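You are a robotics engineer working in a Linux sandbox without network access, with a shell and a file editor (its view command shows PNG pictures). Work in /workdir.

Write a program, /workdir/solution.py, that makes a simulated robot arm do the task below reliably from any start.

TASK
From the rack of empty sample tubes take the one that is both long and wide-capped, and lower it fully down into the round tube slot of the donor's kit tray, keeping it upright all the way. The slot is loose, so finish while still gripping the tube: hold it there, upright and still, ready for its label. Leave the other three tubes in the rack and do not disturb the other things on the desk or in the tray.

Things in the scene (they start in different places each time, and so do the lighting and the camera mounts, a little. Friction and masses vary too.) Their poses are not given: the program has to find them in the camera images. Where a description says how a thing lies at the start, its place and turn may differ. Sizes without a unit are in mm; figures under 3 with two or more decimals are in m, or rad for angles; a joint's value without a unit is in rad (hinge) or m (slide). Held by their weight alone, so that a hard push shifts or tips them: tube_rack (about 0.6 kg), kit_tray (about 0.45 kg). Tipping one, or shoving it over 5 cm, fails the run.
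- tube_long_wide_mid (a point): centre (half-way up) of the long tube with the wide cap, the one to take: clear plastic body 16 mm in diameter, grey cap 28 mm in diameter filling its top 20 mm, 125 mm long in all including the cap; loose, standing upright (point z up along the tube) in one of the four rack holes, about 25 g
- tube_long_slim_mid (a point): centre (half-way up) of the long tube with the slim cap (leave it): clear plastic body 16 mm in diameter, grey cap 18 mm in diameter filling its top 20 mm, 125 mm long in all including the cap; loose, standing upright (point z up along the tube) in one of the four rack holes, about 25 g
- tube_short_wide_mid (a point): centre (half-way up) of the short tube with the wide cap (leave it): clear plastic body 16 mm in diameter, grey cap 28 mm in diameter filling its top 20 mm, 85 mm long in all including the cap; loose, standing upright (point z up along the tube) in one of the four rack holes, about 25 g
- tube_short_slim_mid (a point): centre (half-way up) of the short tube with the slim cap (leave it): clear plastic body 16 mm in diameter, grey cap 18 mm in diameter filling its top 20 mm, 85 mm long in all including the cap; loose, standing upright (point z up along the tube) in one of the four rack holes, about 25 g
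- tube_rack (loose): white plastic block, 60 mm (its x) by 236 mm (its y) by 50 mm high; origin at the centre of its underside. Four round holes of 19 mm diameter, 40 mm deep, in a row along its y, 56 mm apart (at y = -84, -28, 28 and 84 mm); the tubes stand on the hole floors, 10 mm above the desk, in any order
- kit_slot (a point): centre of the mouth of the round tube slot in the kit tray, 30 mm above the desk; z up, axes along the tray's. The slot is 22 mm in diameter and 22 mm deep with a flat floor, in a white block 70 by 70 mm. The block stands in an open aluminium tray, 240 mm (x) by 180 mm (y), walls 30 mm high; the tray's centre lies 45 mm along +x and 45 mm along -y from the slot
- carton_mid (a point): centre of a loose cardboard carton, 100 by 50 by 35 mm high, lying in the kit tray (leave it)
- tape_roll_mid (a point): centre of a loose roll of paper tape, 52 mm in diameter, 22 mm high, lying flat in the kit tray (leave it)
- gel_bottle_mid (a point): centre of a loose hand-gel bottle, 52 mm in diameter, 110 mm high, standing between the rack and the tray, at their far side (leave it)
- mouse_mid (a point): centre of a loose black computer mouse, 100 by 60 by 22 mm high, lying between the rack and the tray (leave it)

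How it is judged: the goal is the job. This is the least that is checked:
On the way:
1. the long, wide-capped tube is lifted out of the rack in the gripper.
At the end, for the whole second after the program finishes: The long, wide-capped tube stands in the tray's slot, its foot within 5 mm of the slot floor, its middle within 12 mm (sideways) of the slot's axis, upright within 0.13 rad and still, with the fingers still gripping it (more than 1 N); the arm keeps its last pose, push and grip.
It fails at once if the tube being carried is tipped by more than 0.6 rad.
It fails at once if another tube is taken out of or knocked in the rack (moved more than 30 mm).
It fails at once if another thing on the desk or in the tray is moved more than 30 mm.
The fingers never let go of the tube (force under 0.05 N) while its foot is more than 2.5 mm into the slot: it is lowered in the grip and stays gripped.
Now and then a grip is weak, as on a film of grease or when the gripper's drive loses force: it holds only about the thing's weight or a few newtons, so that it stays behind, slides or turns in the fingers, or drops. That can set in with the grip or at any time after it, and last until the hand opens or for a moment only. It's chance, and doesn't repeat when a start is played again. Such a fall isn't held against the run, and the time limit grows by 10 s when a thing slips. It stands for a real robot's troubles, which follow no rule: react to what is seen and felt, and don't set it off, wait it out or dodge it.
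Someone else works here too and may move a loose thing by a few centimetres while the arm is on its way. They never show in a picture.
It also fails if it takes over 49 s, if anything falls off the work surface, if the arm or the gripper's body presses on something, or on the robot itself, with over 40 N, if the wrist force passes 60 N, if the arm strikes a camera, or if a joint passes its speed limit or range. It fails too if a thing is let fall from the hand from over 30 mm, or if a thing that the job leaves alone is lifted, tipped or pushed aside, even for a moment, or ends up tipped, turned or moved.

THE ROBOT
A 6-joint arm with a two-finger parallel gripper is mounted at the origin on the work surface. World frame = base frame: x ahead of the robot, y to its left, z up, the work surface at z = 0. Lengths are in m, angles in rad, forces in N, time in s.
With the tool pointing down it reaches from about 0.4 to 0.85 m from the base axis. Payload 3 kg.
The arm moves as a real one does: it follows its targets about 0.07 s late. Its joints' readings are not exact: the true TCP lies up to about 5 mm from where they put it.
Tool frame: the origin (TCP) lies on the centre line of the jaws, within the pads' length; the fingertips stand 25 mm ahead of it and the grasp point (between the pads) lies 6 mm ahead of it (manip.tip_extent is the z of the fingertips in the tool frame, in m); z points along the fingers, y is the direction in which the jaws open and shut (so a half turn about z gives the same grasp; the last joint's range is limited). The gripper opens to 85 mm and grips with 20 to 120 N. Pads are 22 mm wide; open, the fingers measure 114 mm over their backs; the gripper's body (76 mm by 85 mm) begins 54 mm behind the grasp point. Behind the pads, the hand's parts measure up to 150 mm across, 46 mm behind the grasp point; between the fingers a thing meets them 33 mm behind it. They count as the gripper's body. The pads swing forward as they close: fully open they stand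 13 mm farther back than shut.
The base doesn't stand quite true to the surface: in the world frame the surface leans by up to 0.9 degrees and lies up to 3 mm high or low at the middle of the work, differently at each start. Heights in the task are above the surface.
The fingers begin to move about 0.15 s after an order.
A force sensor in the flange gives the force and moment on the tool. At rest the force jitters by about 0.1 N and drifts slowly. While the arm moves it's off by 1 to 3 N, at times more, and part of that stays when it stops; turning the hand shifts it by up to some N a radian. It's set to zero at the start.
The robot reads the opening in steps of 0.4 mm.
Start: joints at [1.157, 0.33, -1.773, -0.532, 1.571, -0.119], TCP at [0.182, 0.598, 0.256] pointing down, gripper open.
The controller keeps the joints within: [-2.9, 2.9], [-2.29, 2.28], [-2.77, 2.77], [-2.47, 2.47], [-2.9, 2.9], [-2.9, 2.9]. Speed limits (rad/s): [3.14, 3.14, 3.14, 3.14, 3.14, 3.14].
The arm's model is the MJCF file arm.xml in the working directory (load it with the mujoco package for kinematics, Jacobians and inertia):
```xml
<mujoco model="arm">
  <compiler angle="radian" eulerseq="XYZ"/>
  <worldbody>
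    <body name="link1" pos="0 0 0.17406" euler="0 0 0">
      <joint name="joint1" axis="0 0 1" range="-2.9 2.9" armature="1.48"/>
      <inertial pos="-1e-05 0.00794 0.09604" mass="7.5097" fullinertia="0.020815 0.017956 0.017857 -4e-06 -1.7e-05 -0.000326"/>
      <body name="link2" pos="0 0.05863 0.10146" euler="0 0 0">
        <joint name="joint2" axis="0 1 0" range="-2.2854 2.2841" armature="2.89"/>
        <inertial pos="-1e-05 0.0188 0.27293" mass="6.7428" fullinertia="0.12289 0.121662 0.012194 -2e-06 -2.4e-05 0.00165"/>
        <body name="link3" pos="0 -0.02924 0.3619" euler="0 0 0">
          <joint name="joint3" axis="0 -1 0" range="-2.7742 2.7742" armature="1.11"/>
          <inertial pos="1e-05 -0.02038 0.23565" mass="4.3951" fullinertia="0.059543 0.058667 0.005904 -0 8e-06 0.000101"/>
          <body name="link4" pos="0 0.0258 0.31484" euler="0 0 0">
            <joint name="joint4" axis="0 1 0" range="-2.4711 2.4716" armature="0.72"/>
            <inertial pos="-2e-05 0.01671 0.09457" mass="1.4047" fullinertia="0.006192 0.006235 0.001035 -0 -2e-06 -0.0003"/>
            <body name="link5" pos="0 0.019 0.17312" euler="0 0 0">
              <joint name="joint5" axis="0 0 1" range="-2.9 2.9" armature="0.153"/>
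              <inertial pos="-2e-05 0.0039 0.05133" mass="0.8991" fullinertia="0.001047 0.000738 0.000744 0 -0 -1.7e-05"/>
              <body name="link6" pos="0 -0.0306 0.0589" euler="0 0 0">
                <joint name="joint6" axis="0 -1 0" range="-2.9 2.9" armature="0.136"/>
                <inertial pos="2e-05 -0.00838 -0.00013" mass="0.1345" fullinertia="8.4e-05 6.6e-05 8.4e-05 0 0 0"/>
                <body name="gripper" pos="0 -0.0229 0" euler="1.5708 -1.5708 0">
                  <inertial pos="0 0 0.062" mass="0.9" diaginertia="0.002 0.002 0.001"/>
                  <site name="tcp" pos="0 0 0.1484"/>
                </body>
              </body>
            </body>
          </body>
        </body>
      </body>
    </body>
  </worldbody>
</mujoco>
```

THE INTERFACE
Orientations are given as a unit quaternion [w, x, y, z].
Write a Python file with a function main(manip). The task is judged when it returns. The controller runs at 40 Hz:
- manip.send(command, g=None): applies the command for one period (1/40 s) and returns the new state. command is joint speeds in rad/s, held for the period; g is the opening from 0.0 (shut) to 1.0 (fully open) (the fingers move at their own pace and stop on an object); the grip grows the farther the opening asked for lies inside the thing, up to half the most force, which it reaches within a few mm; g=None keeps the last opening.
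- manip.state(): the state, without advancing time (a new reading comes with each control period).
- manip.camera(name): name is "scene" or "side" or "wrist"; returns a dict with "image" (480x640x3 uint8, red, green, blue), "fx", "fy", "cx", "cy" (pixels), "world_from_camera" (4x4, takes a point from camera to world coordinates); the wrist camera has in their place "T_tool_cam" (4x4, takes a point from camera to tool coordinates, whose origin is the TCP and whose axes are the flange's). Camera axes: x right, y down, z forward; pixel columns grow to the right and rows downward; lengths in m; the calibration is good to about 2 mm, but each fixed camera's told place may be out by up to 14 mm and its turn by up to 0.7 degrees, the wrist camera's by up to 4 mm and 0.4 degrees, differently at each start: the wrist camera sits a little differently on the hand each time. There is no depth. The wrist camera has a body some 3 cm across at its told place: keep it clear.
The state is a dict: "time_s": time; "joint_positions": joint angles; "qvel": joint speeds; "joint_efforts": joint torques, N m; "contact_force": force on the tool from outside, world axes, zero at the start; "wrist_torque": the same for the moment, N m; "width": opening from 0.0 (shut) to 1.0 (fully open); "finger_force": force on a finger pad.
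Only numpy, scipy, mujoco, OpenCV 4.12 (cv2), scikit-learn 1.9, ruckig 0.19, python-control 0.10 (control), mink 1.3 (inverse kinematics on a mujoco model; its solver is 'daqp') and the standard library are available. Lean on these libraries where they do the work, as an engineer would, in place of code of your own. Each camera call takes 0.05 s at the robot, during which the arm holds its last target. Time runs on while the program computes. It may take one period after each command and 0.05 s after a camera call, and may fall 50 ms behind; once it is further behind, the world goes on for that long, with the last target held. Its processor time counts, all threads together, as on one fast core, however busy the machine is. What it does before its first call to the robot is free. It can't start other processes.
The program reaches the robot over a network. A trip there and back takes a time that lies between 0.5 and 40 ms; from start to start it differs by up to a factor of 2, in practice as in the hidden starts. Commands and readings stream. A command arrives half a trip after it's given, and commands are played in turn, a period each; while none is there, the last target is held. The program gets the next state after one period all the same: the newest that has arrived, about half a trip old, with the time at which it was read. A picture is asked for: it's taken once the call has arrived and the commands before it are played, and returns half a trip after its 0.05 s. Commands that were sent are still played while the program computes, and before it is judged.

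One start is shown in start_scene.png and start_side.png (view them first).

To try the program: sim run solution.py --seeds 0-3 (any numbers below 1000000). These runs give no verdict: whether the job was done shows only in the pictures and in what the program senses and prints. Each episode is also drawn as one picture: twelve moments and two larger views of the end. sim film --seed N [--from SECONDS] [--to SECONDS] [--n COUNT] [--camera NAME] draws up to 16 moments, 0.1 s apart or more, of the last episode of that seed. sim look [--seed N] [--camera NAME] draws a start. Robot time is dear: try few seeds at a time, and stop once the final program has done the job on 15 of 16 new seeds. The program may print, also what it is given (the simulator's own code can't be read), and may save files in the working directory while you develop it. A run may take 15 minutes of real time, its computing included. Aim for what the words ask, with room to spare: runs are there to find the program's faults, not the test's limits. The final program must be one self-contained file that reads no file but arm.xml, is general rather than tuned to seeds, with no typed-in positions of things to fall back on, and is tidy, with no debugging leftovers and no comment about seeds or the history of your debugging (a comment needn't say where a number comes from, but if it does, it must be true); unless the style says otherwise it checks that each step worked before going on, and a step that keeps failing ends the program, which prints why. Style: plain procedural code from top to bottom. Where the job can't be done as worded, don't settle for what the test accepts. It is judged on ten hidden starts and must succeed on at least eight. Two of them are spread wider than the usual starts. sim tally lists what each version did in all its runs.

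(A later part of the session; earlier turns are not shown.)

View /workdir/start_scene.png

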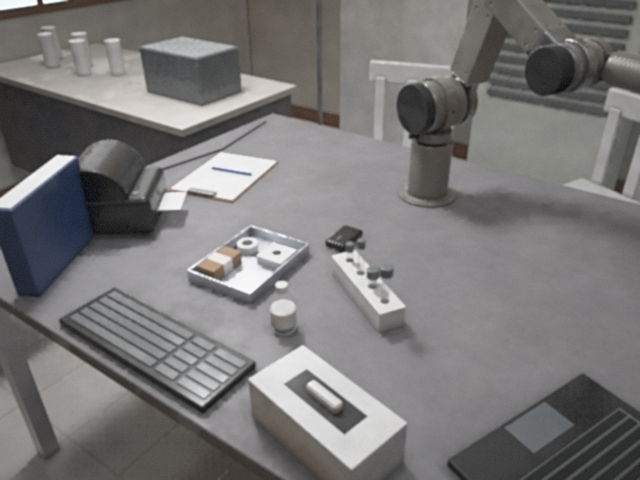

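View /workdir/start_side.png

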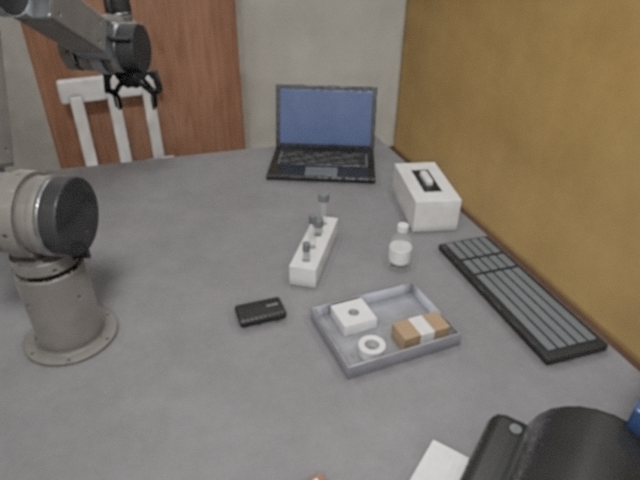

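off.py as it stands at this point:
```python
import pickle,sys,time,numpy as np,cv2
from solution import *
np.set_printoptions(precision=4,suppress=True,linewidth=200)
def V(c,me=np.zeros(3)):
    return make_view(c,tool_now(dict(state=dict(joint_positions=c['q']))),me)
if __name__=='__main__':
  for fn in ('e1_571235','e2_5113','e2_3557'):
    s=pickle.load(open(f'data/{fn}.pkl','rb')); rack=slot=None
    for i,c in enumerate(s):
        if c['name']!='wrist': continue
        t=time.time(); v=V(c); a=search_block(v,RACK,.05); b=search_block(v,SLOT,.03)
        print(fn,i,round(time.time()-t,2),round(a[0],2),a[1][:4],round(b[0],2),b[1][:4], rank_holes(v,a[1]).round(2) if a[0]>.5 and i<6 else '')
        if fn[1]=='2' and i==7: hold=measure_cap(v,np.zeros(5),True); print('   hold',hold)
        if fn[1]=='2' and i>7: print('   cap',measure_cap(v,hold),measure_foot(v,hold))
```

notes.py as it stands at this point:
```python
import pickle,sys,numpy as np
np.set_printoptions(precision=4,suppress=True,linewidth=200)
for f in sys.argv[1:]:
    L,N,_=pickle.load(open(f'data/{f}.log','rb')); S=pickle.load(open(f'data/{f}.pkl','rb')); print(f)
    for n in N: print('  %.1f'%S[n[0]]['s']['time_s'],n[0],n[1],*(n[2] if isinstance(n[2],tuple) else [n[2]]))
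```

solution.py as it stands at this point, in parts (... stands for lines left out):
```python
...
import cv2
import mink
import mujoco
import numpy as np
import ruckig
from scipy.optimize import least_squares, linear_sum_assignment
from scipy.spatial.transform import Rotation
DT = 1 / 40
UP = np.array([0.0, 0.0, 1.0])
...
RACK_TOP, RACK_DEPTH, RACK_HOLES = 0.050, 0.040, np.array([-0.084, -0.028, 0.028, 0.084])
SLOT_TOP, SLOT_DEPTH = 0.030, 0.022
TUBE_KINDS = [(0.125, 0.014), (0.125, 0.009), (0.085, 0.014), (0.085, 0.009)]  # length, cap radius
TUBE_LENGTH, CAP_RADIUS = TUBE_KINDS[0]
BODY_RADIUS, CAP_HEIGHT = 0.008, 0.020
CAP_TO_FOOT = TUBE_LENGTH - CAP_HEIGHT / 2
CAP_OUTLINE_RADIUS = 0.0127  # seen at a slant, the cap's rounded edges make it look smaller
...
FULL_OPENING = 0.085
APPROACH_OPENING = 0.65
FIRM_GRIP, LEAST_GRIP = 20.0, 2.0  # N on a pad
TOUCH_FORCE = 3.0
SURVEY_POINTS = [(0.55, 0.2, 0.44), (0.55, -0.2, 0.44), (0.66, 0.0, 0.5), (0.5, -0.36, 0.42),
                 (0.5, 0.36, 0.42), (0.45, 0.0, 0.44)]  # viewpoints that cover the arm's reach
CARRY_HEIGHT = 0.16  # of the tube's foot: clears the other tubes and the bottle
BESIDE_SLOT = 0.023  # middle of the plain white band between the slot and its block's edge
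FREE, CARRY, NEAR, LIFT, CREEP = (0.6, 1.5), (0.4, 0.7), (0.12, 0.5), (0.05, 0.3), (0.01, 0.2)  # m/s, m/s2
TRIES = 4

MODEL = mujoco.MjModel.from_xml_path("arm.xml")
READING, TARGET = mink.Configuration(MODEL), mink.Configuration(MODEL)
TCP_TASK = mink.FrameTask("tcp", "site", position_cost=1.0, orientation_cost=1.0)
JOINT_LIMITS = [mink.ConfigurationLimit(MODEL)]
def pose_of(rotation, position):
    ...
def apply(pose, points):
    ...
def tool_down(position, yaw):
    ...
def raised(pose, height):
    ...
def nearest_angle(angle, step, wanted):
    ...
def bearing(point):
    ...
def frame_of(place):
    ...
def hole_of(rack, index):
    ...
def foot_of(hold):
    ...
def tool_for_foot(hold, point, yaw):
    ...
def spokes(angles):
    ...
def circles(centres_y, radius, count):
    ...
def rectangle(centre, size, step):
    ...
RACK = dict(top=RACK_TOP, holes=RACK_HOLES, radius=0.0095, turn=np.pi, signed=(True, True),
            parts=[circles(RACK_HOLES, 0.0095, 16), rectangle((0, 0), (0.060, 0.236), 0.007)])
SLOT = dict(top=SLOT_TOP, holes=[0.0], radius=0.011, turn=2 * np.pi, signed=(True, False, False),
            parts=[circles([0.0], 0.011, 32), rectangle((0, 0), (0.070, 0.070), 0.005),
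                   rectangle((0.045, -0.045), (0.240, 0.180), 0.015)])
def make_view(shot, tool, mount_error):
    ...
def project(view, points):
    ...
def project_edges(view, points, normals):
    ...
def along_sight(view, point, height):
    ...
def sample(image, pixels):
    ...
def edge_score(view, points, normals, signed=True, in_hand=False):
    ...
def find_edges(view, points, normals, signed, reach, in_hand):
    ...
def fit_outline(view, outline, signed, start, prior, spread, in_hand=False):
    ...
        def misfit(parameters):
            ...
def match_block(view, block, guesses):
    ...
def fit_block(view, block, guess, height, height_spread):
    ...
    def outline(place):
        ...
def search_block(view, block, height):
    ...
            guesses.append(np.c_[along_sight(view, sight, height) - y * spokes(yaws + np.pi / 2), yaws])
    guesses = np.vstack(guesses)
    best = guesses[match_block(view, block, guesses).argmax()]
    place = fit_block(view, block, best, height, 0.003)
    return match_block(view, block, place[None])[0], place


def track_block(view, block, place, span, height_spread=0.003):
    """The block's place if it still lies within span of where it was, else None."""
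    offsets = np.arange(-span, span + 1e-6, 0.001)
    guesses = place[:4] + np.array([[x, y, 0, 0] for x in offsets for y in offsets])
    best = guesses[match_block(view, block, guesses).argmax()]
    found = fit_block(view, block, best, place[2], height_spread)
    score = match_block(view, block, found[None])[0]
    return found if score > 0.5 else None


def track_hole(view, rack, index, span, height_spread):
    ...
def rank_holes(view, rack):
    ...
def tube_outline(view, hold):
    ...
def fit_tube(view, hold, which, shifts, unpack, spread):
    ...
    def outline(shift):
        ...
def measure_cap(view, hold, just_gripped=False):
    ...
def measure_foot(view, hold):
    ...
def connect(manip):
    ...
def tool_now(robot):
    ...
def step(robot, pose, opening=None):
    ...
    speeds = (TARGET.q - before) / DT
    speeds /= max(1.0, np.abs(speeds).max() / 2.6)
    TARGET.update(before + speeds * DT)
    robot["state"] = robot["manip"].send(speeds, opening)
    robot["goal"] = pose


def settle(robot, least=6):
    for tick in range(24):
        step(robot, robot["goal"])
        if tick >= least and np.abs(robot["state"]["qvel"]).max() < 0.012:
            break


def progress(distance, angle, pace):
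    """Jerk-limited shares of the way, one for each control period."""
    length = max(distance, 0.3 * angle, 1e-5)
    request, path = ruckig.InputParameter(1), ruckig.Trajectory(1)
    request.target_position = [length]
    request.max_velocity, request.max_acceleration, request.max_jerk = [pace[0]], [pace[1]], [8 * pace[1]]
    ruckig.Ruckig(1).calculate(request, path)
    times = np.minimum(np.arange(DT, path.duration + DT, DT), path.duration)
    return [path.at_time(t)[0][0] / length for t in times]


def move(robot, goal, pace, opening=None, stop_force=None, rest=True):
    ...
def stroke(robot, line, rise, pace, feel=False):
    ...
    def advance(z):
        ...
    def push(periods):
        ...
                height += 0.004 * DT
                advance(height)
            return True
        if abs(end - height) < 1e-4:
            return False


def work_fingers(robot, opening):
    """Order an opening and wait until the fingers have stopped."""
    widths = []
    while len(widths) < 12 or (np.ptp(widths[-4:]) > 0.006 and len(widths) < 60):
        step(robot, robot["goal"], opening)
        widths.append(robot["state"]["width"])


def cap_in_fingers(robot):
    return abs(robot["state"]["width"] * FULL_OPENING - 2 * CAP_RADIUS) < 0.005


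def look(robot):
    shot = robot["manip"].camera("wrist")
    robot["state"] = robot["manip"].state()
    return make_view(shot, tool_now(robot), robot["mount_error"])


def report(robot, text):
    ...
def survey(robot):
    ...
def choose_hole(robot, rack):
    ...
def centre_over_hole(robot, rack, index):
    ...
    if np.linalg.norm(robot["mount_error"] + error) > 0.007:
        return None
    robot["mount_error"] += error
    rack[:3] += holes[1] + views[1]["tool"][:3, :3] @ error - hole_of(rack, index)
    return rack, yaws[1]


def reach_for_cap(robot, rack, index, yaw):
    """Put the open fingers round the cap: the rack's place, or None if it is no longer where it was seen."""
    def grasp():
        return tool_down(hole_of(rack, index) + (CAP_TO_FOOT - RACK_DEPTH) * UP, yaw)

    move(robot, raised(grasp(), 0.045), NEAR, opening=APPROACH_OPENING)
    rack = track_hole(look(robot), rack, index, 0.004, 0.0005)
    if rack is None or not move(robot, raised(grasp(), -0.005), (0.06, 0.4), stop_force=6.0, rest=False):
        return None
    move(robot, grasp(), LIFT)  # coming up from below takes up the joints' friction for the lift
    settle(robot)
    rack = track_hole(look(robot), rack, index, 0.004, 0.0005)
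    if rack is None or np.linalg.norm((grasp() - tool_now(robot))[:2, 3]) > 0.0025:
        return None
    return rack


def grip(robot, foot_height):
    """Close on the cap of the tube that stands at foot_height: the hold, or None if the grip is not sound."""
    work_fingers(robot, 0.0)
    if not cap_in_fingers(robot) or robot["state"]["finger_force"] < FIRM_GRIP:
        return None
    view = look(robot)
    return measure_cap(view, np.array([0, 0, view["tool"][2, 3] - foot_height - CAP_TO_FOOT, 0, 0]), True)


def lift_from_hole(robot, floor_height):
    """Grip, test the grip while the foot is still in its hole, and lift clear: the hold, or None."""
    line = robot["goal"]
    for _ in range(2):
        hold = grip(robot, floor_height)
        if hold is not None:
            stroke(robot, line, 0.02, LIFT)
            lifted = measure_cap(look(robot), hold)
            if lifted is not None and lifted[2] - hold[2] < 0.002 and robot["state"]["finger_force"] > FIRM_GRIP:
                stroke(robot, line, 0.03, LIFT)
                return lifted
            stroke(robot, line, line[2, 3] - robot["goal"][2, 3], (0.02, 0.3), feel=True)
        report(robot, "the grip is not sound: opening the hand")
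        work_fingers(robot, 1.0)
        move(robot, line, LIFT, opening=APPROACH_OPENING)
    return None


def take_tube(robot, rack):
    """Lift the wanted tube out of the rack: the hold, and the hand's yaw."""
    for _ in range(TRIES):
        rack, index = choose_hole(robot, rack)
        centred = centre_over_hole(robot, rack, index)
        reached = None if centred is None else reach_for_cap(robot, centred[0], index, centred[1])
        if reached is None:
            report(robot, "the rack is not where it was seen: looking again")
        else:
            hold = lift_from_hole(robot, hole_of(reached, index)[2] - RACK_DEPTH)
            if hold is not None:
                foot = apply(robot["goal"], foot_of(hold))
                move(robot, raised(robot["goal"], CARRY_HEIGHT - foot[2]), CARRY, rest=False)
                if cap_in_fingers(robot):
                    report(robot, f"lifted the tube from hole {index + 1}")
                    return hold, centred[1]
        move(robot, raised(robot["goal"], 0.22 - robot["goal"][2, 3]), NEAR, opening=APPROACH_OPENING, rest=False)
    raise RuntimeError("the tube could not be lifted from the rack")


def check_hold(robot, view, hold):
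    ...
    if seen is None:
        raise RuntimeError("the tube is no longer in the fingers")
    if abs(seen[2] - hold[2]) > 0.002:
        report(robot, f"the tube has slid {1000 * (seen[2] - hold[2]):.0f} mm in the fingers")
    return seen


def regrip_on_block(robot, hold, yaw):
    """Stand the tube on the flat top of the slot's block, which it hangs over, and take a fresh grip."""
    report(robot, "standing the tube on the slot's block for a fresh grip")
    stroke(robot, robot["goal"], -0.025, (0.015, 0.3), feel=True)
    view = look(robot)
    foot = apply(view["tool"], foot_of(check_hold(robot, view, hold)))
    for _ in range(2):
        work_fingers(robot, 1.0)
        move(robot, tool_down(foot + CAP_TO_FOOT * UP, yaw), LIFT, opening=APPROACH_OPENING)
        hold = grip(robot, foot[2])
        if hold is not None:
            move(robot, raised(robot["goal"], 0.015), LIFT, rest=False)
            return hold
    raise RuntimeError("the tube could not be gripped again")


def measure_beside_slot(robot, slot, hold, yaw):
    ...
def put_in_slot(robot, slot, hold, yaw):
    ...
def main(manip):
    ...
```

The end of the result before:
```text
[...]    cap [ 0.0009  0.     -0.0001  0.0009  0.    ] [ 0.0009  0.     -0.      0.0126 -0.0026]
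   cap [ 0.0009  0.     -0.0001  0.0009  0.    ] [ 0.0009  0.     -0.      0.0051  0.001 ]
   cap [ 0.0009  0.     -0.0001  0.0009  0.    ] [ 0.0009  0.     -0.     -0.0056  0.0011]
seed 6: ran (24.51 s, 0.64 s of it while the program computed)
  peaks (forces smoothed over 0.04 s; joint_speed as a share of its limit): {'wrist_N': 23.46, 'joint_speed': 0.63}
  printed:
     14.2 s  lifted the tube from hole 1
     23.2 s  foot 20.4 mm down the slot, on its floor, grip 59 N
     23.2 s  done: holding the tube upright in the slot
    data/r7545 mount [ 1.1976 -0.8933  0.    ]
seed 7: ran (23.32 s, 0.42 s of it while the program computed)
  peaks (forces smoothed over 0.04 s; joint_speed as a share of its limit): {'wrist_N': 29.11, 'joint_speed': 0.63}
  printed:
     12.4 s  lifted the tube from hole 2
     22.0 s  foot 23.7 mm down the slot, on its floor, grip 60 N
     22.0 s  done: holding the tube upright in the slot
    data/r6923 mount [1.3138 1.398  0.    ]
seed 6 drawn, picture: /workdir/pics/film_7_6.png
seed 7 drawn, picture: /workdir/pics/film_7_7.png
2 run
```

```bash
cd /workdir; python notes.py r7545 r6923; cat > pl.py <<'E'
from off import *
import matplotlib; matplotlib.use('Agg'); import matplotlib.pyplot as plt
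fs=sys.argv[1:]; fig,ax=plt.subplots(4,len(fs),figsize=(9*len(fs),11),squeeze=False)
for k,f in enumerate(fs):
    L,N,_=pickle.load(open(f'data/{f}.log','rb')); t=np.array([l['time_s'] for l in L])
    P=np.array([apply(tool_now(dict(state=l)),[0,0,.115]) for l in L])*1e3; F=np.array([l['contact_force'] for l in L]); G=np.array([l['finger_force'] for l in L])
    tg=t[np.argmax(G>5)]
    for r,(a,b,ref) in enumerate(((tg-3,tg+3.3,np.argmax(G>5)),(t[-1]-6,t[-1],-1))):
        m=(t>a)&(t<=b); ax[2*r,k].plot(t[m],(P[m]-P[ref])*[1,1,.1]); ax[2*r,k].set_ylim(-5,5); ax[2*r+1,k].plot(t[m],F[m]-F[m][0]); ax[2*r,k].grid(); ax[2*r+1,k].grid()
plt.tight_layout(); plt.savefig('v.png')
E
python pl.py r7545 r6923
```

View /workdir/v.png

View /workdir/pics/film_7_7.png

```text
r7545
  1.7 0 search_block 0.72 [0.4417 0.1308 0.0546 0.0889]
  1.7 0 search_block 0.45 [0.4305 0.157  0.0291 4.9259]
  3.4 1 search_block 0.68 [0.4441 0.1339 0.0556 0.0892]
  3.4 1 search_block 0.79 [ 0.5362 -0.2648  0.0296  6.1774]
  5.0 2 search_block 0.65 [0.4429 0.1304 0.0527 0.0865]
  5.0 2 rank_holes [3.3947 2.5758 2.5397 2.387 ]
  6.3 3 track_block 0.62 [ 0.443   0.1311  0.053   0.0894  0.0005 -0.0024  0.0006]
  7.8 4 track_block 0.64 [0.4452 0.1311 0.0529 0.0864 0.0008 0.0003 0.0005]
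  8.7 5 track_block 0.64 [ 0.4443  0.1322  0.0531  0.0858 -0.0007  0.001   0.0005]
  10.7 6 track_block 0.7 [ 0.4447  0.1326  0.0543  0.0863 -0.0001  0.0011  0.0004]
  11.2 7 fit_tube 0.78 [ 0.485  -0.0377 -0.6167  0.485  -0.0377]
  12.2 8 fit_tube 0.79 [ 0.485  -0.0377 -0.6896  0.485  -0.0377]
  16.4 9 fit_tube 0.8 [ 0.485  -0.0377 -0.8209  0.485  -0.0377]
  16.4 9 search_block 0.8 [ 0.5384 -0.2637  0.0293  6.1718]
  17.7 10 fit_tube 0.8 [ 0.485  -0.0377 -0.8154  0.485  -0.0377]
  17.7 10 track_block 0.71 [ 0.5391 -0.264   0.0313  6.1753 -0.0014 -0.0014  0.0002]
  17.7 10 fit_tube 0.61 [ 0.485  -0.0377 -0.8154  0.0647 -0.5241]
  19.5 11 fit_tube 0.8 [ 0.485  -0.0376 -0.7716  0.0648 -0.5241]
  19.5 11 track_block 0.7 [ 0.5391 -0.2641  0.0313  6.173   0.0006 -0.0014  0.0003]
  23.2 12 fit_tube 0.8 [ 0.485  -0.0376 -0.8093  0.0648 -0.5241]
r6923
  1.7 0 search_block 0.63 [ 0.424  -0.177   0.0499  2.9285]
  1.7 0 search_block 0.82 [0.5922 0.2203 0.0329 0.1877]
  3.4 1 search_block 0.66 [ 0.4263 -0.1731  0.0457  2.93  ]
  3.4 1 rank_holes [2.5326 3.6978 2.3608 2.4985]
  4.6 2 track_block 0.62 [ 0.4265 -0.173   0.0469  2.9309  0.0048 -0.0017  0.0004]
  6.2 3 track_block 0.68 [ 0.4287 -0.1736  0.046   2.9275  0.006  -0.0005  0.0004]
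  7.0 4 track_block 0.68 [ 0.4272 -0.1747  0.0461  2.9273  0.0061 -0.0003  0.0004]
  8.9 5 track_block 0.76 [ 0.4278 -0.1753  0.047   2.9262  0.0048 -0.0011  0.0004]
  9.4 6 fit_tube 0.56 [ 2.2349 -0.8724 -0.2458  2.2349 -0.8724]
  10.4 7 fit_tube 0.68 [ 2.2349 -0.8724 -0.3246  2.2349 -0.8724]
  14.4 8 fit_tube 0.79 [ 2.235  -0.8723 -0.6773  2.235  -0.8723]
  14.4 8 search_block 0.81 [0.594  0.22   0.0336 0.1903]
  15.6 9 fit_tube 0.8 [ 2.235  -0.8723 -0.6774  2.235  -0.8723]
  15.6 9 track_block 0.78 [ 0.5949  0.2195  0.0347  0.188   0.0048 -0.0003  0.0001]
  15.6 9 fit_tube 0.69 [ 2.235  -0.8723 -0.6774 -0.5353  0.4518]
  17.4 10 fit_tube 0.79 [ 2.235  -0.8723 -0.5646 -0.5353  0.4518]
  17.4 10 track_block 0.7 [0.5949 0.2193 0.0345 0.1893 0.0004 0.0011 0.0002]
  22.0 11 fit_tube 0.82 [ 2.235  -0.8723 -0.649  -0.5352  0.4518]
```

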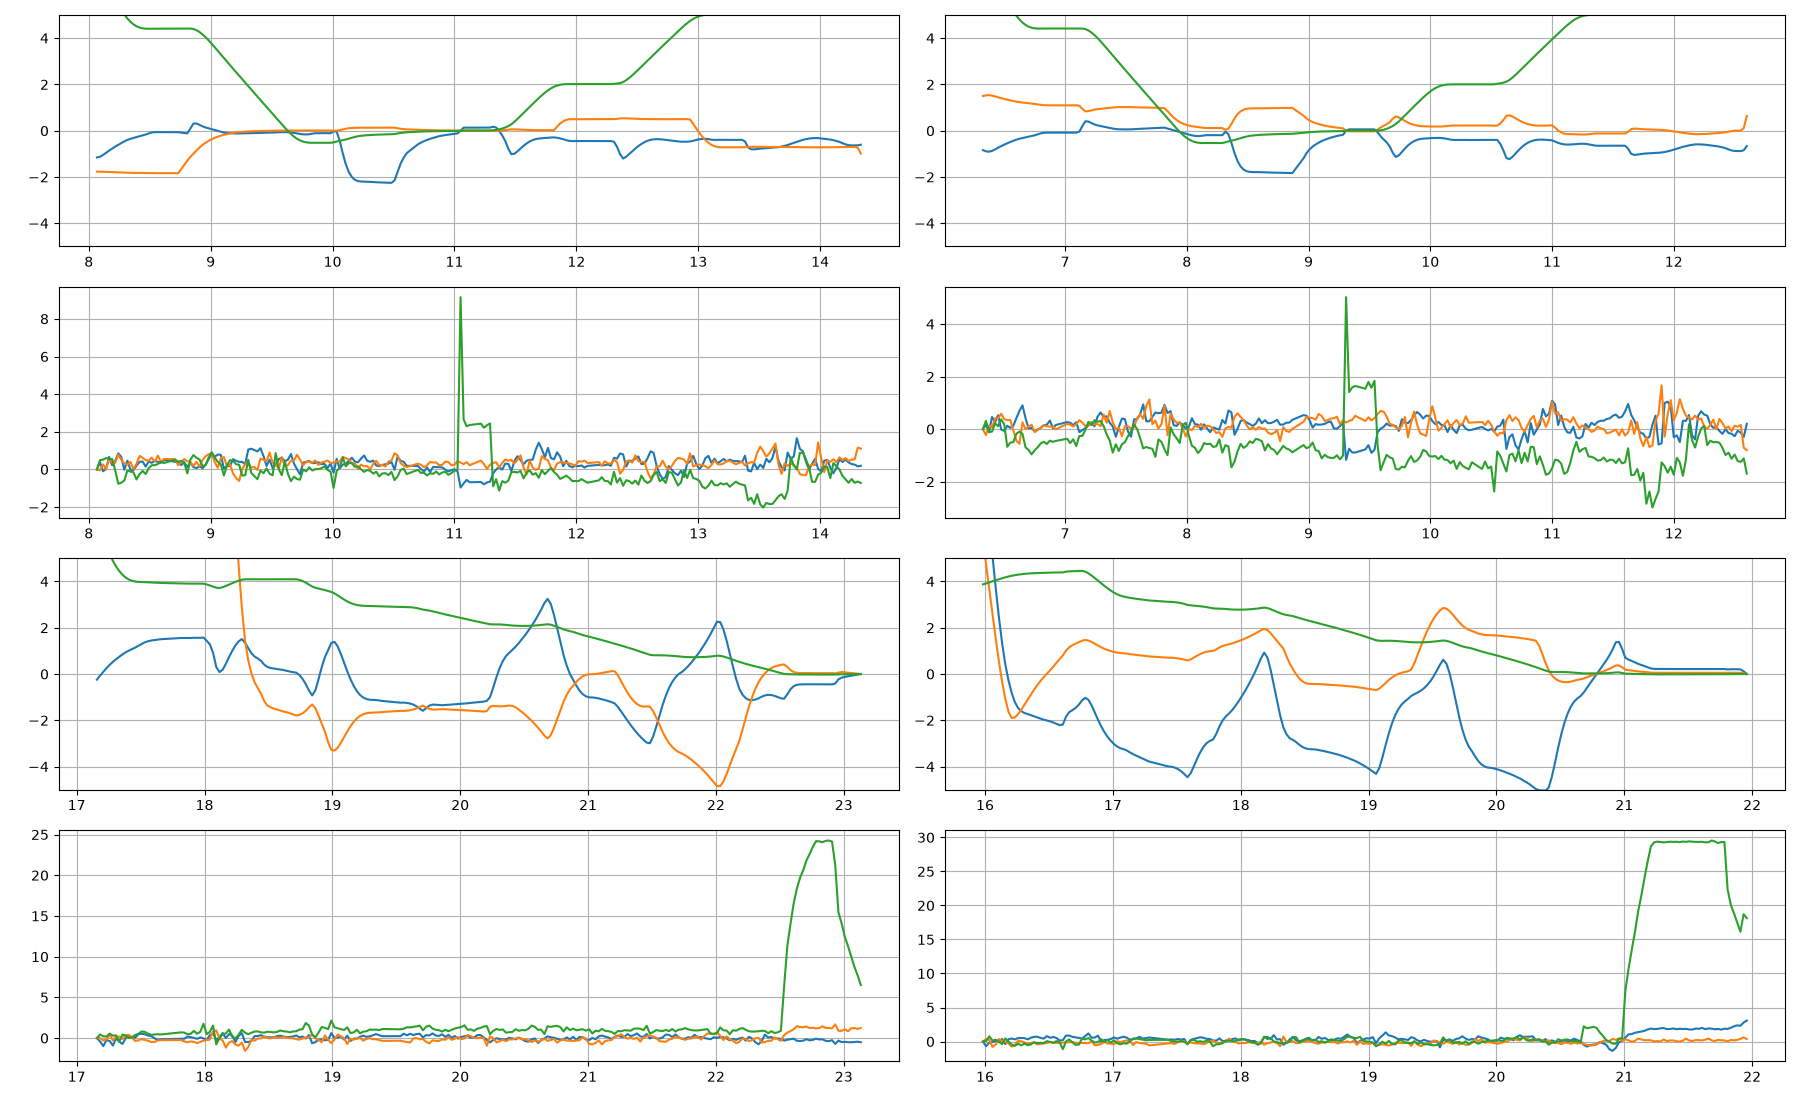

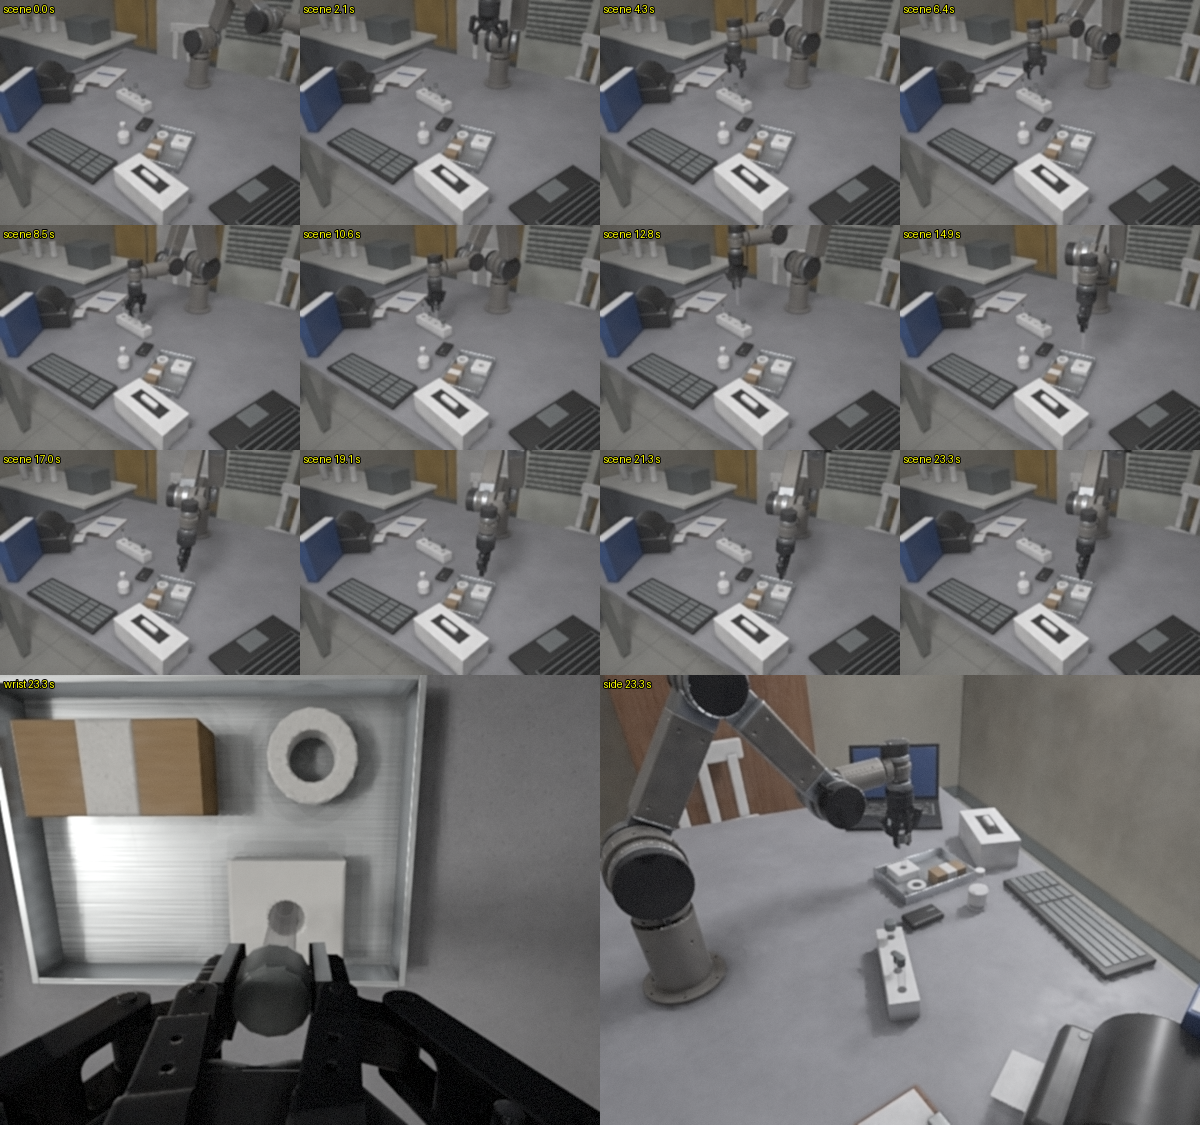

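```bash
cd /workdir; python - <<'E'
s=open('solution.py').read()
def between(a,b,new):
    global s
    i=s.index(a); j=s.index(b,i); s=s[:i]+new+s[j:]
def rep(a,b):
    global s
    assert s.count(a)==1,a
    s=s.replace(a,b)
between("def settle(","def progress(",'''def settle(robot, exactly=False):
    """Wait for the arm to stop; if exactly, also for its joints to creep up to their targets."""
    for tick in range(40):
        step(robot, robot["goal"])
        state = robot["state"]
        lagging = exactly and np.abs(state["joint_positions"] - TARGET.q).max() > 0.0012
        if tick >= 6 and np.abs(state["qvel"]).max() < 0.012 and not lagging:
            break


''')
between("def move(","def work_fingers(",'''def move(robot, goal, pace, opening=None, stop_force=None):
    """Move in a straight line. False if an upward push of stop_force cut the move short."""
    start, baseline = robot["goal"], robot["state"]["contact_force"][2]
    shift = goal[:3, 3] - start[:3, 3]
    turn = Rotation.from_matrix(goal[:3, :3] @ start[:3, :3].T).as_rotvec()
    for share in progress(np.linalg.norm(shift), np.linalg.norm(turn), pace):
        rotation = Rotation.from_rotvec(share * turn).as_matrix() @ start[:3, :3]
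        step(robot, pose_of(rotation, start[:3, 3] + share * shift), opening)
        if stop_force and robot["state"]["contact_force"][2] - baseline > stop_force:
            robot["goal"] = raised(robot["goal"], tool_now(robot)[2, 3] - robot["goal"][2, 3] - 0.001)
            return False
    return True


def lower_to_touch(robot, distance, pace):
    """Go down by at most the distance. True if a push that lasts stopped the arm."""
    goal, baseline = raised(robot["goal"], -distance), robot["state"]["contact_force"][2]
    for _ in range(TRIES):
        arrived = move(robot, goal, pace, stop_force=TOUCH_FORCE)
        settle(robot)
        touching = robot["state"]["contact_force"][2] - baseline > TOUCH_FORCE
        if arrived or touching:
            break
    return touching


''')
rep('''def look(robot):
''','''def look(robot, exactly=False):
    settle(robot, exactly)
''')
between("def reach_for_cap(","def grip(",'''def reach_for_cap(robot, rack, index, yaw):
    """Put the open fingers round the cap: the rack's place, or None if it is no longer where it was seen."""
    def grasp():
        return tool_down(hole_of(rack, index) + (CAP_TO_FOOT - RACK_DEPTH) * UP, yaw)

    move(robot, raised(grasp(), 0.045), NEAR, opening=APPROACH_OPENING)
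    rack = track_hole(look(robot), rack, index, 0.004, 0.0005)
    if rack is None or not move(robot, raised(grasp(), -0.005), LIFT, stop_force=6.0):
        return None
    move(robot, grasp(), LIFT)  # coming up from below takes up the joints' friction for the lift
    rack = track_hole(look(robot, exactly=True), rack, index, 0.004, 0.0005)
    if rack is None or np.linalg.norm((grasp() - tool_now(robot))[:2, 3]) > 0.0025:
        return None
    return rack


''')
between("def lift_from_hole(","def take_tube(",'''def lift_from_hole(robot, floor_height):
    """Grip, test the grip while the foot is still in its hole, and lift clear: the hold, or None."""
    grasp = robot["goal"]
    for _ in range(2):
        hold = grip(robot, floor_height)
        if hold is not None:
            move(robot, raised(grasp, 0.02), LIFT)
            lifted = measure_cap(look(robot), hold)
            if lifted is not None and lifted[2] - hold[2] < 0.002 and robot["state"]["finger_force"] > FIRM_GRIP:
                move(robot, raised(grasp, 0.05), LIFT)
                return lifted
            lower_to_touch(robot, 0.02, CREEP)
        report(robot, "the grip is not sound: opening the hand")
        work_fingers(robot, 1.0)
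        move(robot, raised(grasp, -0.005), LIFT, opening=APPROACH_OPENING)
        move(robot, grasp, LIFT)
        settle(robot, exactly=True)
    return None


''')
s=s.replace(", rest=False","")
between("def regrip_on_block(","def main(",'''def foot_height(view, hold):
    return apply(view["tool"], foot_of(hold))[2]


def regrip_on_block(robot, hold, gap, yaw):
    """Stand the tube on the flat top of the slot's block, gap below its foot, and take a fresh grip."""
    report(robot, "standing the tube on the slot's block for a fresh grip")
    lower_to_touch(robot, gap + 0.005, CREEP)
    view = look(robot)
    foot = apply(view["tool"], foot_of(check_hold(robot, view, hold)))
    for _ in range(2):
        work_fingers(robot, 1.0)
        move(robot, tool_down(foot + CAP_TO_FOOT * UP, yaw), LIFT, opening=APPROACH_OPENING)
        settle(robot, exactly=True)
        hold = grip(robot, foot[2])
        if hold is not None:
            move(robot, raised(robot["goal"], 0.015), LIFT)
            return hold
    raise RuntimeError("the tube could not be gripped again")


def measure_beside_slot(robot, slot, hold, yaw, height_spread):
    """Hang the foot over the white block beside the slot and see both in one picture, so that the
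    camera's errors cancel: (slot, hold, yaw)."""
    for attempt in range(2 * TRIES):
        yaw = nearest_angle(slot[3], np.pi / 2, yaw)
        spot = slot[:3] + BESIDE_SLOT * spokes([yaw + np.pi / 2 * (-1) ** (attempt // 3)])[0] + HOVER * UP
        move(robot, tool_for_foot(hold, spot, yaw), (0.25, 0.7), stop_force=10.0)
        view = look(robot)
        hold = check_hold(robot, view, hold)
        found = track_block(view, SLOT, slot, 0.004, height_spread)
        if found is None:
            report(robot, "the slot is not where it was seen: looking again")
            move(robot, tool_for_foot(hold, slot[:3] + 0.08 * UP, yaw), NEAR)
            slot, hold = find_slot(robot, slot, hold)
            continue
        slot = found
        foot = apply(view["tool"], foot_of(hold))
        on_band = abs(np.linalg.norm((foot - slot[:3])[:2]) - BESIDE_SLOT) < 0.003
        seen = measure_foot(view, hold) if on_band else None
        if seen is None:
            continue
        swing, hold = np.linalg.norm(seen[3:] - hold[3:]), seen
        if swing > 0.004:  # straighten the tube and measure again
            continue
        if robot["state"]["finger_force"] > LEAST_GRIP and hold[2] < MOST_SLIDE:
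            return slot, hold, yaw
        hold = regrip_on_block(robot, hold, foot[2] - slot[2], yaw)
    raise RuntimeError("the tube's foot and the slot could not be measured")


def find_slot(robot, slot, hold):
    """Find the slot anywhere in the picture, with the tube in the hand: (slot, hold)."""
    view = look(robot)
    hold = check_hold(robot, view, hold)
    score, slot = search_block(view, SLOT, slot[2])
    if score < 0.5:
        raise RuntimeError("the tray's slot is no longer to be seen")
    return slot, hold


def put_in_slot(robot, slot, hold, yaw):
    """Carry the tube to the slot and lower it on to the floor."""
    yaw = nearest_angle(slot[3], np.pi / 2, (yaw + bearing(slot)) / 2)
    move(robot, tool_for_foot(hold, np.r_[slot[:2], CARRY_HEIGHT], yaw), CARRY)
    slot, hold = find_slot(robot, slot, hold)
    height_spread = 0.003
    for _ in range(TRIES):
        slot, hold, yaw = measure_beside_slot(robot, slot, hold, yaw, height_spread)
        move(robot, tool_for_foot(hold, slot[:3] + HOVER * UP, yaw), NEAR)
        settle(robot)
        lower_to_touch(robot, HOVER - 0.007, (0.025, 0.3))  # also takes up the joints' friction
        view = look(robot, exactly=True)
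        hold = check_hold(robot, view, hold)
        foot = apply(view["tool"], foot_of(hold))
        found = track_block(view, SLOT, slot, 0.002, 0.0002)
        if found is None or np.linalg.norm((found[:3] - foot)[:2]) > 0.002:
            report(robot, "the foot is not over the slot: measuring again")
        else:
            touched = lower_to_touch(robot, foot[2] - slot[2] + SLOT_DEPTH + 0.007, CREEP)
            view = look(robot)
            before, hold = hold, check_hold(robot, view, hold)
            depth = slot[2] - foot_height(view, hold)
            pushed_up = hold[2] < before[2] - 0.001  # a weak grip gives way before a touch is felt
            on_floor = depth > SLOT_DEPTH - 0.007 and (touched or pushed_up)
            force = robot["state"]["finger_force"]
            report(robot, f"foot {1000 * depth:.1f} mm down the slot, {'on' if on_floor else 'not on'} its floor, "
                          f"grip {force:.0f} N")
            if on_floor and force > LEAST_GRIP:
                return
            if abs(depth) < 0.007 and track_block(view, SLOT, slot, 0.002, 0.0002) is not None:
                slot[:3], height_spread = along_sight(view, slot[:3], slot[2] - depth), 0.0002  # felt the rim
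        move(robot, raised(robot["goal"], slot[2] + HOVER - foot_height(view, hold)), LIFT)
        hold = check_hold(robot, look(robot), hold)
    raise RuntimeError("the tube would not go down into the slot")


''')
rep("def track_block(view, block, place, span, height_spread=0.003)","def track_block(view, block, place, span, height_spread)")
rep("TRIES = 4\n","TRIES = 4\n")
rep("FREE, CARRY,","HOVER = 0.02  # of the tube's foot over the slot's block\nMOST_SLIDE = 0.018  # a cap that has slid farther is near the fingertips\nFREE, CARRY,")
open('solution.py','w').write(s)
E
cat solution.py wrap.py > dev.py; sim run dev.py --seeds 8-11
```

```text
seed 8: ran (22.97 s, 0.4 s of it while the program computed)
  peaks (forces smoothed over 0.04 s; joint_speed as a share of its limit): {'wrist_N': 6.32, 'joint_speed': 0.63}
  printed:
     12.7 s  lifted the tube from hole 1
     21.7 s  foot 21.0 mm down the slot, on its floor, grip 59 N
     21.7 s  done: holding the tube upright in the slot
    data/r9255 mount [1.9564 1.1776 0.    ]
seed 9: ran (24.6 s, 0.56 s of it while the program computed)
  peaks (forces smoothed over 0.04 s; joint_speed as a share of its limit): {'wrist_N': 6.29, 'joint_speed': 0.63}
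  printed:
     14.3 s  lifted the tube from hole 1
     23.3 s  foot 21.5 mm down the slot, on its floor, grip 60 N
     23.3 s  done: holding the tube upright in the slot
    data/r3226 mount [ 0.1708 -1.5387  0.    ]
seed 10: ran (31.24 s, 0.52 s of it while the program computed)
  peaks (forces smoothed over 0.04 s; joint_speed as a share of its limit): {'wrist_N': 8.02, 'joint_speed': 0.63}
  printed:
     15.1 s  the grip is not sound: opening the hand
     20.9 s  lifted the tube from hole 2
     29.9 s  foot 21.4 mm down the slot, on its floor, grip 60 N
     29.9 s  done: holding the tube upright in the slot
    data/r0020 mount [2.9207 3.3396 0.    ]
seed 11: ran (23.07 s, 0.47 s of it while the program computed)
  peaks (forces smoothed over 0.04 s; joint_speed as a share of its limit): {'wrist_N': 7.65, 'joint_speed': 0.63}
  printed:
     12.9 s  lifted the tube from hole 3
     14.9 s  the tube has slid 4 mm in the fingers
     21.8 s  foot 22.2 mm down the slot, on its floor, grip 60 N
     21.8 s  done: holding the tube upright in the slot
    data/r1330 mount [ 3.8743 -1.4258  0.    ]
seed 8 drawn, picture: /workdir/pics/film_11_8.png
seed 9 drawn, picture: /workdir/pics/film_11_9.png
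seed 10 drawn, picture: /workdir/pics/film_11_10.png
seed 11 drawn, picture: /workdir/pics/film_11_11.png
4 run
```

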